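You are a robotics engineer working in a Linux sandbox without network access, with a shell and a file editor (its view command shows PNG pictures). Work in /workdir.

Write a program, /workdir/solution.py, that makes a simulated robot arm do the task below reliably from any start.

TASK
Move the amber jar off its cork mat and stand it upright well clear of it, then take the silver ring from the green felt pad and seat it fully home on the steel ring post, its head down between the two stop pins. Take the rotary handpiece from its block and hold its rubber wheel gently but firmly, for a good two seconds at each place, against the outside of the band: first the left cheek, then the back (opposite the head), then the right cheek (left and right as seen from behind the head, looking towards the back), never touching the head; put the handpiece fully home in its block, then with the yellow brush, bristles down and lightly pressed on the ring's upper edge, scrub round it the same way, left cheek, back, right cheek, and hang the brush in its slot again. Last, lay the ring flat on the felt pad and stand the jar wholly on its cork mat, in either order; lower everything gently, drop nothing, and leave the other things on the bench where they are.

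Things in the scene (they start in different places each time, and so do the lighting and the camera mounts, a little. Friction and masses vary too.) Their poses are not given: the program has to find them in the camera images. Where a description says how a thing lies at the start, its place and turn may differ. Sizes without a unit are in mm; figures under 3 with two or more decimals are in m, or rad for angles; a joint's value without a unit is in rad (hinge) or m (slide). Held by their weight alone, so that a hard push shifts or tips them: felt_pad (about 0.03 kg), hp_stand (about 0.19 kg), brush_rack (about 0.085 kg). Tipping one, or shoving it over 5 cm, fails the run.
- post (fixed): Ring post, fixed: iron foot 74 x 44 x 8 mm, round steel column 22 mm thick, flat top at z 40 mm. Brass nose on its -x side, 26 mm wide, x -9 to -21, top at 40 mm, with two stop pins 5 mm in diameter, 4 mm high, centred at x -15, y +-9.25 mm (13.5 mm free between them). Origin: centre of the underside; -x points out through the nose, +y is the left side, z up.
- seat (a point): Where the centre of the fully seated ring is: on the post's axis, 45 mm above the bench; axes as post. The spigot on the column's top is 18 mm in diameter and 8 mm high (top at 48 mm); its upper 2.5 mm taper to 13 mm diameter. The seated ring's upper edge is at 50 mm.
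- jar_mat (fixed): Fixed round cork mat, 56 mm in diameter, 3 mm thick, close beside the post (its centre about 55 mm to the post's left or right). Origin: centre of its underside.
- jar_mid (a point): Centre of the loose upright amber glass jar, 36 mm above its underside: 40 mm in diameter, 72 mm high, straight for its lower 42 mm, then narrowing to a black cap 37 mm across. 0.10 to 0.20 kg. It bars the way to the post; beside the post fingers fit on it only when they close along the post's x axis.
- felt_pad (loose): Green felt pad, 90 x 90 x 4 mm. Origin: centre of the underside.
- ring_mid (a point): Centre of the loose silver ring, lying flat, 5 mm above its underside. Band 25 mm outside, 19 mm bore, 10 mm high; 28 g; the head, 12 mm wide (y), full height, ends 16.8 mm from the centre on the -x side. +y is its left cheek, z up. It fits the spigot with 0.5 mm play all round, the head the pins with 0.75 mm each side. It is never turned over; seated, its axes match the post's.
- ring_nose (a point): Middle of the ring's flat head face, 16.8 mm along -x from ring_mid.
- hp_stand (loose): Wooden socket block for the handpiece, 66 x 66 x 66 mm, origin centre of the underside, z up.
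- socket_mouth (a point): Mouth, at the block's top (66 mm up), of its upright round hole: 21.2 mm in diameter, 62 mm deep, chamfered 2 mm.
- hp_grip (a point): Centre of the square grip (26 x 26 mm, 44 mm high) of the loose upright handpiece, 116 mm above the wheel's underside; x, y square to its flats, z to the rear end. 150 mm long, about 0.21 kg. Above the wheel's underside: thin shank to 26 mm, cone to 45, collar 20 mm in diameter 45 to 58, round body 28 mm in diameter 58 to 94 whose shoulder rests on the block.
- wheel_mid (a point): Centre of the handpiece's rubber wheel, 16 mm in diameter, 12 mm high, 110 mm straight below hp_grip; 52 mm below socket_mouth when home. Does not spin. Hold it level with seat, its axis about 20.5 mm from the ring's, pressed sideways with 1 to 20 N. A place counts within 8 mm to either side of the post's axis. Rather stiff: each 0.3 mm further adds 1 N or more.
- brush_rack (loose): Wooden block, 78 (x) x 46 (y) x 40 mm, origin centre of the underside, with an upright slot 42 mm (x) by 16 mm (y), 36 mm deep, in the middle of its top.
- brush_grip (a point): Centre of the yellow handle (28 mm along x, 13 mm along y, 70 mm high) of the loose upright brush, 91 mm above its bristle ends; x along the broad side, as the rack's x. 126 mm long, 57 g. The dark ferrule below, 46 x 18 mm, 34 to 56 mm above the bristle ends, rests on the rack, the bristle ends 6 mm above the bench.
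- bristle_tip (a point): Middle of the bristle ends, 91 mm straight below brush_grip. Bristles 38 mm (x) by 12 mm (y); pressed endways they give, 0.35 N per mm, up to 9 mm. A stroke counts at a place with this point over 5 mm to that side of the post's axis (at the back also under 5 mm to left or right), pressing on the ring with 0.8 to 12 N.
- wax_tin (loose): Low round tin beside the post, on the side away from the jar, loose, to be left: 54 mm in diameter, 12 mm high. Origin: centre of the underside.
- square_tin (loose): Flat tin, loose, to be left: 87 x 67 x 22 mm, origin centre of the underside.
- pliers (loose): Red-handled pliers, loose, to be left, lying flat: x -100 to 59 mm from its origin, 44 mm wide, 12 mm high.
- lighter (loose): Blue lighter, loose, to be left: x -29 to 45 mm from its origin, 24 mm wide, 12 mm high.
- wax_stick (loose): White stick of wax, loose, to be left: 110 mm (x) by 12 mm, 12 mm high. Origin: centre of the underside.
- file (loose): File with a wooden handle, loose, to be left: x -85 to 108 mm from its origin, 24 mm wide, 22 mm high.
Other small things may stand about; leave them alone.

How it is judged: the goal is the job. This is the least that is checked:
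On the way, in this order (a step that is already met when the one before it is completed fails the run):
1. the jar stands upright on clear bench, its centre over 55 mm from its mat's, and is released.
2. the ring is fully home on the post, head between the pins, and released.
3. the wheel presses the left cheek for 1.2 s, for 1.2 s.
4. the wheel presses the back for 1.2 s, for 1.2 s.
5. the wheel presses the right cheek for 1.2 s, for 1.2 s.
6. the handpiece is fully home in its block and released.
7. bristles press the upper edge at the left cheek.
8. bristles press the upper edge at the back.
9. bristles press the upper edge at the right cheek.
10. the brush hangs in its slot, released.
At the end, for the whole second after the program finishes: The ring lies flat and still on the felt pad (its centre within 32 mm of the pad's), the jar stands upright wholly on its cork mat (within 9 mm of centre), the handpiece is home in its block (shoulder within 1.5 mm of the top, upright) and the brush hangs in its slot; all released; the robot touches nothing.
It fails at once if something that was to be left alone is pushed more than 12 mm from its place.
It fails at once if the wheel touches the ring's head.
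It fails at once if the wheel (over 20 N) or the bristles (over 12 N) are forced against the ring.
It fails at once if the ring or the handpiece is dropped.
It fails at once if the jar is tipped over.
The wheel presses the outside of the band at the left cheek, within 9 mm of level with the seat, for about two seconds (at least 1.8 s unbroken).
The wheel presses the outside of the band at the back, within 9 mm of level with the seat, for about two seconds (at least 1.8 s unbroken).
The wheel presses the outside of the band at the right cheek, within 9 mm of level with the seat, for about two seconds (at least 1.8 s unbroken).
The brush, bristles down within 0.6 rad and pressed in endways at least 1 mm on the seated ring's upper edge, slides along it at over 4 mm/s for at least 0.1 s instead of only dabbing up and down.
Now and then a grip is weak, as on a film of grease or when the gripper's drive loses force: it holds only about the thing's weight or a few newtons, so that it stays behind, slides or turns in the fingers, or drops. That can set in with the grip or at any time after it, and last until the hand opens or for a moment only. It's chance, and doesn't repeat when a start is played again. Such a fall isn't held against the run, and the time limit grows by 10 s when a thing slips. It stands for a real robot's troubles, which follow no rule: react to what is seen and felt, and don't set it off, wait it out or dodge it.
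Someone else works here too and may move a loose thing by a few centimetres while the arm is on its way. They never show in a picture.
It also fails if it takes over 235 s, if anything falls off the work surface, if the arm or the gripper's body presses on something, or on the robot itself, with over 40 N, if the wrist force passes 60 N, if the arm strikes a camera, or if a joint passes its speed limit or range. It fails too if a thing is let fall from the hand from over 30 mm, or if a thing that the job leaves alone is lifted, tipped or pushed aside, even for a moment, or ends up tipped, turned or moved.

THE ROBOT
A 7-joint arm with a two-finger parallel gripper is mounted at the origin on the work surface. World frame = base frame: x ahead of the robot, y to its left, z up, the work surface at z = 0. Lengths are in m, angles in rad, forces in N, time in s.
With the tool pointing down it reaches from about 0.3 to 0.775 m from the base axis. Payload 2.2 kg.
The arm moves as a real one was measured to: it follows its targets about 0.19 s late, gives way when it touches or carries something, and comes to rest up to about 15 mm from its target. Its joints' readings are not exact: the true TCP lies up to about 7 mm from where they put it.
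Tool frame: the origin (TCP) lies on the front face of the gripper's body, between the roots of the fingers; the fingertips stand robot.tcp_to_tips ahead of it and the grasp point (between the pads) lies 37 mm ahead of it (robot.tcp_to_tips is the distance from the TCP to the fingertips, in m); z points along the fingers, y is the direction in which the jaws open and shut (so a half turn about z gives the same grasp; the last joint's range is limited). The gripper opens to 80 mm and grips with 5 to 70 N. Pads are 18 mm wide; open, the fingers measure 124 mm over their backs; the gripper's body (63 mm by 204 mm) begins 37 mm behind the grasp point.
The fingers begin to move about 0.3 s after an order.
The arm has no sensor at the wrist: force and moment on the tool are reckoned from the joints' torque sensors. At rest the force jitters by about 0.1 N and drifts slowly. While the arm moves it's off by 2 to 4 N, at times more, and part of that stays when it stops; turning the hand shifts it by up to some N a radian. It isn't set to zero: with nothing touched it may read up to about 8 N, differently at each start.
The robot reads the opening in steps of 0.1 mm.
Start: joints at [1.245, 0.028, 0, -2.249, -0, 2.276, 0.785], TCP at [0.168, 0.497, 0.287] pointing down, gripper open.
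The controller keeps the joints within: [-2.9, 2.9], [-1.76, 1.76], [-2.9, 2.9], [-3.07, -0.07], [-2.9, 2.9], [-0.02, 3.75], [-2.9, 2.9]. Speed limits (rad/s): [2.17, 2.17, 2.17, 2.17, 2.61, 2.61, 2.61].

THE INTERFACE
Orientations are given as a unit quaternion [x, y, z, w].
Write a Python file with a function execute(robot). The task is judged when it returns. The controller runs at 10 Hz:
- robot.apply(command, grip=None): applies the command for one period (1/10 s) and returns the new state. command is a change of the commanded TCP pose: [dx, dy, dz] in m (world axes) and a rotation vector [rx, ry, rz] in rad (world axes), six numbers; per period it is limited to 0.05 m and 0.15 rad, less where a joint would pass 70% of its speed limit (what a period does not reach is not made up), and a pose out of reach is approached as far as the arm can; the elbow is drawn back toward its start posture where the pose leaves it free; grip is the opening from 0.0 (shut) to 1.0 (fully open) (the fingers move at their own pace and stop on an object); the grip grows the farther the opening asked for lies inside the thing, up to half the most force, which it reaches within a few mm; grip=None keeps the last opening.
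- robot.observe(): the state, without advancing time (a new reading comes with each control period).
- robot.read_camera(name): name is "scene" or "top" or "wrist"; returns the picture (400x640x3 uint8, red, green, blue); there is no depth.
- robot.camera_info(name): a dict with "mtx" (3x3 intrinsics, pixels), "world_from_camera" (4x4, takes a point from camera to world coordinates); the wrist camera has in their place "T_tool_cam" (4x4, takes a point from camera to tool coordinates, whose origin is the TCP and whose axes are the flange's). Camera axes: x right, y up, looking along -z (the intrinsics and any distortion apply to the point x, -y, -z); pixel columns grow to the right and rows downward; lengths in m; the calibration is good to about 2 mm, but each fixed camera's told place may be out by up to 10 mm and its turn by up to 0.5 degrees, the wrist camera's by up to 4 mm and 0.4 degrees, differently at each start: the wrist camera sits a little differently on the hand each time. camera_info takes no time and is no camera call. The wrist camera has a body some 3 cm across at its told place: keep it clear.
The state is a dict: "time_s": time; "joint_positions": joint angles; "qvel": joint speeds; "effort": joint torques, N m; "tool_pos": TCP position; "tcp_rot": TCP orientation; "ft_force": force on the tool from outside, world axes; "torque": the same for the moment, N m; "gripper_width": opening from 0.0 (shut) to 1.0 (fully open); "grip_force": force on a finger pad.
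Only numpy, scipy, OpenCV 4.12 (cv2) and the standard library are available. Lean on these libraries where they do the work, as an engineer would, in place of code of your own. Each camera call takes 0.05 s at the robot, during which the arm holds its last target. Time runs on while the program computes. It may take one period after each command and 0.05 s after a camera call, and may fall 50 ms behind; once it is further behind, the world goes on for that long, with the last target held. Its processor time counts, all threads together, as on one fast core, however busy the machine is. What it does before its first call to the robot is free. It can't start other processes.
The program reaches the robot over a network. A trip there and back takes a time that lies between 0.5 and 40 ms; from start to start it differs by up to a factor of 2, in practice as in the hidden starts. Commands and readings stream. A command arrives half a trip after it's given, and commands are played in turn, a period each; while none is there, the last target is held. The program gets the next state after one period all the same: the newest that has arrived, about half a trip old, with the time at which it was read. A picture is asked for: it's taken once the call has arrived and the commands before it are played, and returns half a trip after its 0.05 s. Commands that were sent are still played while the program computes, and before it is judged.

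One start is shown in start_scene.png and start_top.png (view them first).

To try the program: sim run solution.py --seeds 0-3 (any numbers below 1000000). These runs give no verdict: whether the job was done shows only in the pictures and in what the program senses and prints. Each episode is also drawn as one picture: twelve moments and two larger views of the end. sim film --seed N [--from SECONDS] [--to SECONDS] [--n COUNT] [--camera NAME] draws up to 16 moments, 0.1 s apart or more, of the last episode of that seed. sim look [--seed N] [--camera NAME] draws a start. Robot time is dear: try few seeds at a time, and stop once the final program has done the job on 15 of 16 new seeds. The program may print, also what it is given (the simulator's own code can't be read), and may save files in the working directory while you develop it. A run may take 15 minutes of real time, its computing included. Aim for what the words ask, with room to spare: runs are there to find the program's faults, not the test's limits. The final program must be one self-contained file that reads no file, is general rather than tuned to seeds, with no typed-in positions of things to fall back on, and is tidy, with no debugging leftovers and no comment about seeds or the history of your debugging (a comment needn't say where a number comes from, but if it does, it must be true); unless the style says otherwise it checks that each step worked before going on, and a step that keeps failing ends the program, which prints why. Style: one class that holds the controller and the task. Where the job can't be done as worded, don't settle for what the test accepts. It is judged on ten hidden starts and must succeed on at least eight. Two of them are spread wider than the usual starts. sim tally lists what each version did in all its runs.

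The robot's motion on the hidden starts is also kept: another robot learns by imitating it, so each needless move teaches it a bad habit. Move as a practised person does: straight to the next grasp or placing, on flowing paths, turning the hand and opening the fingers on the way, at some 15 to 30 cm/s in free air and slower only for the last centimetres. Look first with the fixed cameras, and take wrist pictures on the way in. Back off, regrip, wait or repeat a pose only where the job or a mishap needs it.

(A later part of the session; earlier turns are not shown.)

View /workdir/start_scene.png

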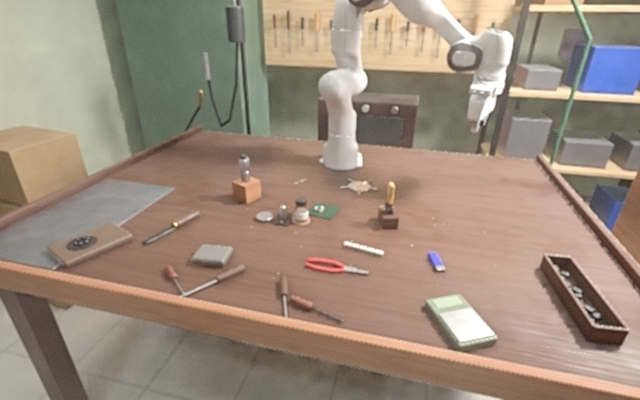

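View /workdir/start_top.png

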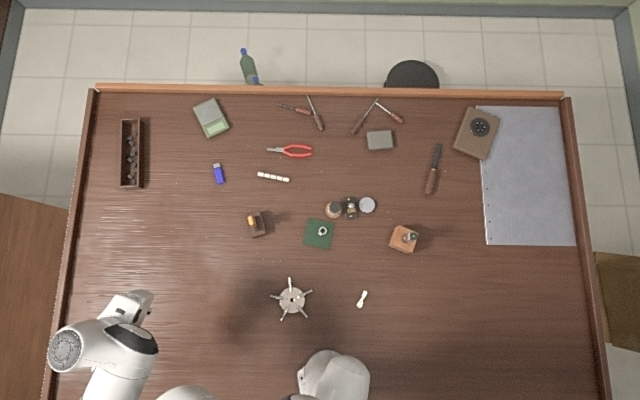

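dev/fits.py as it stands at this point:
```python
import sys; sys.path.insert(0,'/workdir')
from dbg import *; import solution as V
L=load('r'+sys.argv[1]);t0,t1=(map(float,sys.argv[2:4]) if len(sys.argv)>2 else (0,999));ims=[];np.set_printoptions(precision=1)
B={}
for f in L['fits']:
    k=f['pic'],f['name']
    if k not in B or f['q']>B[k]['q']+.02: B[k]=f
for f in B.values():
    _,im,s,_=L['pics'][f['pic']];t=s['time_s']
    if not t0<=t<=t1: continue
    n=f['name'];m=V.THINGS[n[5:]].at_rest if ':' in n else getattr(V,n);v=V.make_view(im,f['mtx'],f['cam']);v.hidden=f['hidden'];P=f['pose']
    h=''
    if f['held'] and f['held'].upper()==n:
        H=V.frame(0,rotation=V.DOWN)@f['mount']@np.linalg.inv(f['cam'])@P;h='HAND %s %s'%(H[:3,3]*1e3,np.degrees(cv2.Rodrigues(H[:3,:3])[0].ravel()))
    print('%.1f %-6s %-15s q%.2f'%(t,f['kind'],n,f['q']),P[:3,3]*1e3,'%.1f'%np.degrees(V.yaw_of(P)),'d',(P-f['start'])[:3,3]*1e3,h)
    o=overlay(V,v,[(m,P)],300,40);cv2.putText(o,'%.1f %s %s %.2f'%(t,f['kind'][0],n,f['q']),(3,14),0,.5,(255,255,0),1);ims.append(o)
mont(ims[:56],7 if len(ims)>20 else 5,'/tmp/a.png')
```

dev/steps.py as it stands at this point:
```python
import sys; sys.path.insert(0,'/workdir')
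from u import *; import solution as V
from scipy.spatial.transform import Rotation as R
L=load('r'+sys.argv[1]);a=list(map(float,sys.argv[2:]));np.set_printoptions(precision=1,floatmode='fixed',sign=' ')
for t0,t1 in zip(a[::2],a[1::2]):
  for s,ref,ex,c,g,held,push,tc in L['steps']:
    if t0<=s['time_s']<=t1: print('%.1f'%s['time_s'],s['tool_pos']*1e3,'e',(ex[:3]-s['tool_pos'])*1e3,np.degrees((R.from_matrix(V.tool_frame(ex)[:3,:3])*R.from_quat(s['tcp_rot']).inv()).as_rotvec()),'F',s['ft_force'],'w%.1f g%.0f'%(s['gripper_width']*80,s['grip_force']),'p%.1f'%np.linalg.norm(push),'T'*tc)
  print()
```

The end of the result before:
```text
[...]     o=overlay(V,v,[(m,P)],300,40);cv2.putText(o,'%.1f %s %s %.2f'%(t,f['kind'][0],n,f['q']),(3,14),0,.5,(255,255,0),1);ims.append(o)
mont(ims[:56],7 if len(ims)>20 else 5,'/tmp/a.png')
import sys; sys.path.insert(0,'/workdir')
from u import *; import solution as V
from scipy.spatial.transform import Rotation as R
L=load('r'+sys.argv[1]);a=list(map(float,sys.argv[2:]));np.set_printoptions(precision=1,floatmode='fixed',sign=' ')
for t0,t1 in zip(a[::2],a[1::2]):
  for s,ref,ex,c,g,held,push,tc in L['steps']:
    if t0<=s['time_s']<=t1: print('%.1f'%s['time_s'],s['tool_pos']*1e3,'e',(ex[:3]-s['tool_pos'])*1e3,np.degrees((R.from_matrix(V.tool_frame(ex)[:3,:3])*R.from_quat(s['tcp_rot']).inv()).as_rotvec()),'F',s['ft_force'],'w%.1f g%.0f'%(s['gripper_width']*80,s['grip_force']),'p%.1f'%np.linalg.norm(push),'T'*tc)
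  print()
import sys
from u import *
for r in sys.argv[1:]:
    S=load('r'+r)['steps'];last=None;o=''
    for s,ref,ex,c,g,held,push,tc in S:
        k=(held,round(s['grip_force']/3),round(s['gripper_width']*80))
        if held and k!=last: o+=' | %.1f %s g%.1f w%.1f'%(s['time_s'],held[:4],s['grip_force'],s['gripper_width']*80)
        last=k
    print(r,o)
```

```bash
cd /workdir/dev; sed -n 288,480p task.py
```

```bash
cd /workdir/dev; python3 fits.py 2; python3 steps.py 2 4.5 9
```

View /tmp/a.png

```text
            while self.strokes:
                left = np.linalg.norm((target - self.reference)[:2])
                if left < 0.03 or (left < 0.15 and self.safe_height(self.reference, target) < target[2] + 0.01):
                    break
                self.step()
            self.head_for(target)
        self.run(within)

    def lower(self, target, firmness, mouth=0.0):
        """Go down until the load stands on something, slowly near the target and near a mouth that far above it.

        Once something is felt the hand gives way sideways. Returns the height above the target at which it stopped.
        """
        self.head_for(target + UP * (self.goal[2] - target[2]))
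        free, speed, felt = self.force(3)[2], 0.0, 0
        while felt < 2:
            left = self.goal[2] - target[2]
            if left < -0.03:
                raise RuntimeError("nothing gave support where it should")
            slow = left < 0.011 or -0.012 < left - mouth < 0.008 or self.touching
            speed = min(speed + 0.02, TOUCH_SPEED if slow else NEAR_SPEED)
            self.strokes.append([-UP * speed * PERIOD])
            self.goal = self.goal - UP * speed * PERIOD
            before = self.state["tool_pos"][2]
            self.step()
            stopped = before - self.state["tool_pos"][2] < 0.3 * TOUCH_SPEED * PERIOD
            load, lag = self.force()[2] - free, -self.error_from(self.expected)[2]
            self.touching = load > 2 and lag > 0.001
            self.feedback[:2] = not self.touching
            felt = felt + 1 if (stopped and self.touching and load > firmness - 2) or lag > 0.011 else 0
        self.halt()
        self.touching = True
        return self.state["tool_pos"][2] - target[2]

    # ------------------------------------------------------------ seeing

    def survey(self):
        """Find everything roughly with the fixed cameras, and the wrist camera's true mount from the fingers."""
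        views = []
        for name in ("top", "scene"):
            info = self.robot.camera_info(name)
            views.append(make_view(self.robot.read_camera(name), np.array(info["mtx"]), np.array(info["world_from_camera"])))
        contrasts = [bench_contrast(view.image) for view in views]
        reach = np.linalg.norm(BENCH, axis=2)
        yaws, found = np.arange(-1.2, 1.21, 0.1), {}
        for name, colours in COLOURS.items():
            above = colour_mismatch(views[0], contrasts[0], colours, yaws)
            aside = colour_mismatch(views[1], contrasts[1], colours, yaws[::4]).min(0)
            score = above + 0.5 * cv2.erode(aside, np.ones((15, 11))) + (abs(reach - 0.54) > 0.26) + (BENCH[..., 0] < 0.2)
            turn, *cell = np.unravel_index(score.argmin(), score.shape)
            found[name] = (score.min() / 1.5, frame((*BENCH[tuple(cell)], 0), yaws[turn]))
        side = 1 if found["post, jar left"][0] < found["post, jar right"][0] else -1
        found["post"] = found["post, jar left" if side > 0 else "post, jar right"]
        for name in ("post", "pad", "handpiece", "brush"):
            if found[name][0] > 0.9:
                raise RuntimeError(f"the fixed cameras do not show the {name}")
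            self.places[name] = found[name][1]
        self.places["mat"] = self.places["post"] @ frame((0, 0.055 * side, 0))
        self.places["block"], self.places["rack"] = (frame(self.places[name][:3, 3]) for name in ("handpiece", "brush"))
        for name, thing in THINGS.items():
            self.places[name] = frame(self.places[thing.holder][:3, 3] + (0, 0, thing.rest))
        clutter = np.linalg.norm(cv2.GaussianBlur(plan_view(views[0], contrasts[0], 0.008), (5, 5), 1) * [0.8, 1, 1], axis=2) > 0.25
        self.room = cv2.distanceTransform((~clutter).astype(np.uint8), cv2.DIST_L2, 5) * CELL

        info = self.robot.camera_info("wrist")
        self.wrist_mtx, told = np.array(info["mtx"]), np.array(info["T_tool_cam"])
        view, fingers = make_view(self.robot.read_camera("wrist"), self.wrist_mtx, told), finger_edges(self.width)
        offset, quality = best_of(fit(view, fingers, frame(start), [0.004] * 3 + [0.002] * 3, told[:3, 3])
                               for start in product((-0.0025, 0, 0.0025), repeat=3))
        self.mount = np.linalg.inv(offset) @ told if quality > 0.4 else told

    def look(self):
        """A wrist picture with the hand, and what it holds, masked out; also measures how that sits in the fingers."""
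        image = self.robot.read_camera("wrist")
        self.take_state(self.robot.observe())
        jacobian = jacobian_at(*joint_axes(self.state["joint_positions"]), self.state["tool_pos"])
        motion = -PICTURE_AGE * jacobian @ self.state["qvel"]
        tool = frame(self.tool[:3, 3] + motion[:3], rotation=Rotation.from_rotvec(motion[3:]).as_matrix() @ self.tool[:3, :3])
        view, hand = make_view(image, self.wrist_mtx, tool @ self.mount), hand_shape(self.width)
        if self.held:
            self.measure_grip(screened(view, hand, tool), tool)
            view = behind(view, THINGS[self.held].model, tool @ self.in_hand)
        return behind(view, hand, tool)

    def measure_grip(self, view, tool):
        """Between flat pads a thing can slide along them and swing about the jaw axis; the ring can also spin."""
        thing, round_thing = THINGS[self.held], self.held == "ring"
        pivot = np.array([0, 0, thing.grip])
        centre = transform(self.in_hand, pivot) * (1, 0, 1)
        swing, _, spin = Rotation.from_matrix(DOWN @ self.in_hand[:3, :3]).as_euler("YXZ")

        def swung(angle):
            turn = Rotation.from_euler("YZ", [swing + angle, spin * round_thing]).as_matrix()
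            return tool @ frame(centre, rotation=DOWN @ turn) @ frame(-pivot)

        spread = [0.003, 0.0002, 0.003, 0.003, 0.04, 0.1 if round_thing else 0.003]
        slides = patch(np.arange(-5, 5.1), [0], np.arange(-3, 6.1) if round_thing else np.arange(-12, 25, 1.5)) * MM
        swings = np.linspace(-1, 1, 11) * (0.5 if round_thing else 0.2)
        kept = fit(view, thing.model, swung(0), spread, pivot, (5, 3, 2, 2))
        starts = likeliest(view, thing.model, [swung(angle) for angle in swings], slides @ tool[:3, :3].T, 3)
        moved = best_of(fit(view, thing.model, start, spread, pivot, (5, 3, 2, 2)) for start in starts)
        pose, quality = moved if moved[1] > kept[1] + 0.03 else kept
        if quality > SEEN:
            self.in_hand = np.linalg.inv(tool) @ pose

    def locate(self, view, name, model, height, radius=0.0, turn=0.0, rise=0.004):
        """Update a thing's place from a wrist picture; returns whether it was seen.

        The place is most exact at `height` on the thing. It is sought within `radius` and `turn` of the
        last one, whose own height is trusted to within `rise`.
        """
        spread, pivot = [0.01, 0.01, rise, 0.008, 0.008, 0.2], np.array([0, 0, height])
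        known = frame(self.places[name][:3, 3], yaw_of(self.places[name]))
        pose, quality = fit(view, model, known, spread, pivot, (8, 6, 4, 2, 2))
        count = round(turn / 0.15)
        other = search(view, model, known, max(radius, 0.006), 0.15 * np.arange(-count, count + 1), spread, pivot)
        if other[1] > quality + 0.02:
            pose, quality = other
        if quality > SEEN:
            self.places[name] = frame(transform(pose, pivot) - pivot, yaw_of(pose))
        return quality > SEEN

    def find_jar(self, view, first):
        if "post" not in self.checked:
            rough = self.places["post"]
            if not self.locate(behind(view, JAR, self.places["jar"]), "post", POST, SEAT, 0.04, 0.45):
                return False
            self.checked.add("post")
            shift = frame(self.places["post"][:3, 3] - rough[:3, 3])
            for name in ("pad", "ring", "block", "handpiece", "rack", "brush"):
                self.places[name] = shift @ self.places[name]
            for name in ("mat", "jar"):
                self.places[name] = self.places["post"] @ np.linalg.inv(rough) @ self.places[name]
            self.bench_shift = shift[:2, 3]
        return self.locate(view, "jar", JAR, 0.05, 0.07 if first else 0.045, rise=0.002)

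    def find_ring(self, view, first):
        """On the post if that is where it was left, else on the pad, else wherever it has fallen."""
        post = self.places["post"]
        if np.linalg.norm((self.places["ring"] - post)[:2, 3]) < 0.012 and self.find_ring_on_post(view):
            return True
        pad = self.places["pad"]
        self.locate(view, "pad", PAD, 0.004, 0.06 if first else 0.04, 0.75 if first else 0)
        if "ring" not in self.checked:
            self.places["ring"] = frame(self.places["pad"][:3, 3] - pad[:3, 3]) @ self.places["ring"]
        pad = self.places["pad"]
        self.places["ring"][2, 3] = pad[2, 3] + 0.004
        if not self.locate(view, "ring", RING, 0.005, (0.12 if "ring" in self.checked else 0.05) if first else 0.04, rise=0.0002):
            return False
        self.checked.add("ring")
        on_pad = abs((np.linalg.inv(pad) @ self.places["ring"])[:2, 3]).max() < 0.045
        return self.locate(view, "ring", RING, 0.005, turn=np.pi if first else 0.3, rise=0.0002 if on_pad else 0.004)

    def find_ring_on_post(self, view):
        self.locate(behind(view, prism(circle(13), 40, 54), self.places["post"]), "post", POST, SEAT, 0.012, rise=0.0005)
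        seat = self.places["post"] @ frame((0, 0, SEAT))
        pose, quality = search(view, RING, seat, 0.006, [-0.15, 0, 0.15], [0.005, 0.005, 0.0002, 0.01, 0.01, 0.2], (0, 0, 0))
        if quality > 0.42:
            self.places["ring"] = pose
        return quality > 0.42

    def find_tool(self, name, view, first):
        thing = THINGS[name]
        self.places[name] = frame(self.places[name][:3, 3], yaw_of(self.places[thing.holder]))
        if not self.locate(view, name, thing.at_rest, thing.grip, 0.065 if first else 0.04, thing.period / 2 if first else 0):
            return False
        self.places[thing.holder] = self.places[name] @ frame((0, 0, -thing.rest))
        if name == "handpiece":
            view, pivot = screened(view, BLOCK, self.places["block"]), np.array([0, 0, thing.grip])
            pose, _ = best_of(fit(view, HANDPIECE, self.places[name] @ frame(0, turn), [0.002, 0.002, 0.002, 0.015, 0.015, 0.1],
                                  pivot, (4, 3, 2)) for turn in np.arange(-5, 5) * thing.period / 10)
            self.places[name] = frame(transform(pose, pivot) - pivot, yaw_of(pose))
        return True

    # ------------------------------------------------------------ picking and placing

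    def grasp_pose(self, name):
        thing, place = THINGS[name], self.places[name]
        position = place[:3, 3] + (0, 0, thing.grip + GRASP_DEPTH)
        post_yaw = yaw_of(self.places["post"])
        yaw = post_yaw + (wrap(yaw_of(place) - post_yaw, thing.period) if thing.period else np.pi / 2)
        return np.r_[position, 0, 0, reachable_yaw(yaw, position)]

    def hand_for(self, position, yaw=None):
        """The hand pose that puts the held thing's lowest point there, upright and, if given, at that yaw."""
        carried = frame(0, rotation=DOWN) @ self.in_hand
        hand_yaw = self.goal[5] if yaw is None else reachable_yaw(yaw - yaw_of(carried), position)
        lean = np.cross((frame(0, hand_yaw) @ carried)[:3, 2], (0, 0, 1))[:2]
        hand = np.r_[0, 0, 0, lean * (np.linalg.norm(lean) > 0.055), hand_yaw]
        hand[:3] = position - (tool_frame(hand) @ self.in_hand)[:3, 3]
        return hand

    def move_fingers(self, opening):
```

```text
3.6 search POST            q0.65 [620.2 -23.6   3.4] -14.6 d [-3.8 -7.6  3.4] 
3.6 fit    JAR             q0.55 [603.1 -79.3   5.8] -0.3 d [-2.9 -2.7 -0.6] 
4.3 fit    JAR             q0.65 [600.9 -79.3   4.6] -3.2 d [-2.1  0.  -1.2] 
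6.4 fit    JAR             q0.48 [599.5 -79.9   5.5] 75.4 d [-0.2 -0.4 -0.6] HAND [ -1.6   0.  -76.4] [-0.   2.6  0. ]
7.7 fit    JAR             q0.63 [ 640.2 -160.3   44.2] 75.3 d [0.  0.5 0.5] HAND [  5.    0.1 -65.4] [ 0.  -4.6  0. ]
8.8 fit    JAR             q0.58 [ 650.  -180.    13.6] 75.4 d [ 0.1  0.6 -0.4] HAND [  5.6   0.  -65.8] [ 0.  -5.1  0. ]
9.2 fit    JAR             q0.64 [ 650.7 -180.5   24.5] 75.6 d [-0.2 -0.3  0.5] HAND [  5.3   0.1 -65.3] [ 0.  -5.2  0. ]
10.2 fit    JAR             q0.64 [ 649.6 -179.3   14.6] 75.5 d [0.1 0.8 0.3] HAND [  6.1   0.1 -65. ] [ 0.  -6.5  0. ]
10.6 fit    JAR             q0.64 [ 650.  -178.7   18.2] 75.5 d [-0.3 -0.7 -0.2] HAND [  5.4   0.1 -65.2] [ 0.  -5.3  0. ]
11.5 fit    JAR             q0.64 [ 648.2 -180.    14.7] 75.3 d [0.  0.5 0.1] HAND [  5.9   0.1 -65.1] [ 0.  -6.2  0. ]
11.9 fit    JAR             q0.64 [ 648.7 -180.4   18.2] 75.2 d [-0.2 -0.5 -0.1] HAND [  5.3   0.1 -65.3] [ 0.  -5.2  0. ]
12.9 fit    JAR             q0.64 [ 649.3 -179.6   14.7] 75.7 d [0.1 0.9 0.3] HAND [  6.2   0.1 -64.8] [ 0.  -6.7  0. ]
4.5 [603.4 -79.9 144.3] e [-0.6  0.9 -1.4] [-0.1 -0.1  0.3] F [ 1.5 -0.3 -2.1] w61.9 g0 p0.0 
4.6 [603.8 -78.1 142.1] e [-1.7 -1.0 -3.0] [-0.2  0.1  0.2] F [ 2.2 -0.4 -1.5] w61.9 g0 p0.0 
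4.7 [602.4 -76.7 135.6] e [-1.1 -2.4 -2.3] [-0.3  0.2  0.1] F [ 2.0 -1.1 -2.1] w61.9 g0 p0.0 
4.8 [600.8 -76.5 126.5] e [ 0.2 -2.5 -0.8] [-0.4  0.2  0.2] F [ 1.9 -0.4 -3.3] w61.9 g0 p0.0 
4.9 [599.5 -77.8 116.8] e [ 1.3 -1.3  0.2] [-0.4  0.1  0.3] F [ 1.0 -1.3 -3.6] w61.9 g0 p0.0 
5.0 [598.3 -79.3 107.7] e [ 2.4  0.2  0.0] [-0.2 -0.0  0.1] F [ 0.4  0.1 -4.5] w61.9 g0 p0.0 
5.1 [598.2 -79.8 100.1] e [ 2.5  0.8 -1.0] [ 0.0 -0.1 -0.1] F [ 0.1 -1.3 -4.4] w61.9 g0 p0.0 
5.2 [598.9 -79.2  93.8] e [ 1.8  0.1 -1.8] [ 0.0 -0.0 -0.2] F [-0.6 -1.8 -3.5] w61.9 g0 p0.0 
5.3 [599.7 -78.2  88.9] e [ 1.0 -0.8 -1.5] [-0.0 -0.0 -0.2] F [-0.2 -1.1 -3.9] w61.9 g0 p0.0 
5.4 [600.2 -77.8  85.9] e [ 0.6 -1.3 -0.7] [-0.0 -0.0 -0.1] F [-1.2 -0.7 -2.8] w61.9 g0 p0.0 
5.5 [600.3 -78.0  84.2] e [ 0.4 -1.0  0.0] [-0.0 -0.0  0.0] F [-1.2 -0.7 -2.8] w61.9 g0 p0.0 
5.6 [600.3 -78.6  83.1] e [ 0.5 -0.4  0.7] [-0.0 -0.0  0.0] F [-1.1 -0.7 -3.0] w61.9 g0 p0.0 T
5.7 [600.2 -79.1  82.7] e [ 0.5  0.0  0.9] [-0.0 -0.0  0.0] F [-0.9 -0.9 -2.8] w61.9 g0 p0.0 T
5.8 [600.2 -79.0  82.5] e [ 0.5 -0.1  1.1] [-0.0 -0.0  0.0] F [-0.9 -0.8 -2.6] w61.9 g0 p0.0 T
5.9 [600.2 -78.7  82.3] e [ 0.5 -0.3  1.3] [-0.1 -0.0  0.0] F [-1.1 -0.7 -2.5] w58.7 g0 p0.0 T
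6.0 [600.2 -78.6  82.1] e [ 0.6 -0.5  1.5] [-0.1 -0.0  0.0] F [-1.0 -0.7 -2.6] w49.7 g0 p0.0 T
6.1 [600.1 -78.5  81.9] e [ 0.6 -0.6  1.7] [-0.1 -0.1  0.0] F [-2.0 -0.4 -2.6] w39.8 g0 p0.0 T
6.2 [600.1 -78.5  81.9] e [ 0.6 -0.6  1.7] [-0.1 -0.1  0.0] F [-0.6 -0.8 -3.2] w38.8 g35 p0.0 T
6.3 [600.1 -78.5  81.9] e [ 0.6 -0.5  1.7] [-0.1 -0.1  0.0] F [-0.6 -1.0 -3.5] w38.8 g35 p0.0 T
6.5 [600.1 -78.5  81.9] e [ 0.0  0.0 -0.0] [-0.1 -0.1  0.0] F [-0.9 -1.0 -3.8] w38.8 g35 p0.0 
6.6 [600.3 -78.6  82.5] e [-0.2  0.1  0.6] [-0.1 -0.1  0.0] F [-1.4 -1.0 -4.7] w38.8 g35 p0.0 
6.7 [601.5 -78.4  85.7] e [-1.4 -0.1  1.3] [-0.1  0.2  0.0] F [-0.3 -1.3 -6.0] w38.8 g35 p0.0 
6.8 [602.2 -78.1  91.5] e [-2.1 -0.4  1.2] [-0.1  0.2 -0.0] F [ 0.9 -1.3 -6.7] w38.8 g35 p0.0 
6.9 [602.9 -78.9  98.5] e [-2.0 -1.2  0.5] [-0.1  0.1 -0.0] F [ 0.3 -0.0 -6.0] w38.8 g35 p0.0 
7.0 [603.8 -83.6 104.1] e [-0.4 -1.8 -0.4] [-0.0  0.1  0.1] F [-0.8  0.1 -4.7] w38.8 g35 p0.0 
7.1 [606.8 -93.2 107.3] e [ 1.1 -1.5 -1.2] [ 0.0  0.2  0.1] F [-1.5 -0.4 -5.4] w38.8 g35 p0.0 
7.2 [ 611.3 -106.4  109.2] e [ 2.8 -1.0 -2.1] [ 0.1  0.1  0.1] F [-2.6  0.5 -5.1] w38.8 g35 p0.0 
7.3 [ 617.3 -121.1  110.6] e [ 3.9 -1.1 -3.1] [ 0.0  0.1  0.2] F [-1.1 -0.7 -5.2] w38.8 g35 p0.0 
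7.4 [ 624.3 -136.0  111.3] e [ 4.4 -1.7 -3.5] [ 0.0  0.1  0.2] F [-0.4  0.8 -5.4] w38.8 g35 p0.0 
7.5 [ 631.2 -149.9  111.0] e [ 4.5 -2.4 -3.2] [-0.0  0.1  0.2] F [-1.1 -0.2 -6.0] w38.8 g35 p0.0 
7.6 [ 637.1 -161.7  110.0] e [ 4.3 -2.5 -2.1] [-0.0  0.1  0.2] F [-0.3 -1.1 -5.1] w38.8 g35 p0.0 
7.8 [ 643.7 -173.5  107.4] e [ 3.0 -1.8  0.4] [-0.1  0.1  0.2] F [-0.8 -1.0 -6.4] w38.8 g35 p0.0 
Traceback (most recent call last):
  File "/workdir/dev/steps.py", line 7, in <module>
    if t0<=s['time_s']<=t1: print('%.1f'%s['time_s'],s['tool_pos']*1e3,'e',(ex[:3]-s['tool_pos'])*1e3,np.degrees((R.from_matrix(V.tool_frame(ex)[:3,:3])*R.from_quat(s['tcp_rot']).inv()).as_rotvec()),'F',s['ft_force'],'w%.1f g%.0f'%(s['gripper_width']*80,s['grip_force']),'p%.1f'%np.linalg.norm(push),'T'*tc)
                                                                                                                                                                                                                                                                                                            ~~~^~~
TypeError: can't multiply sequence by non-int of type 'numpy.bool'
```

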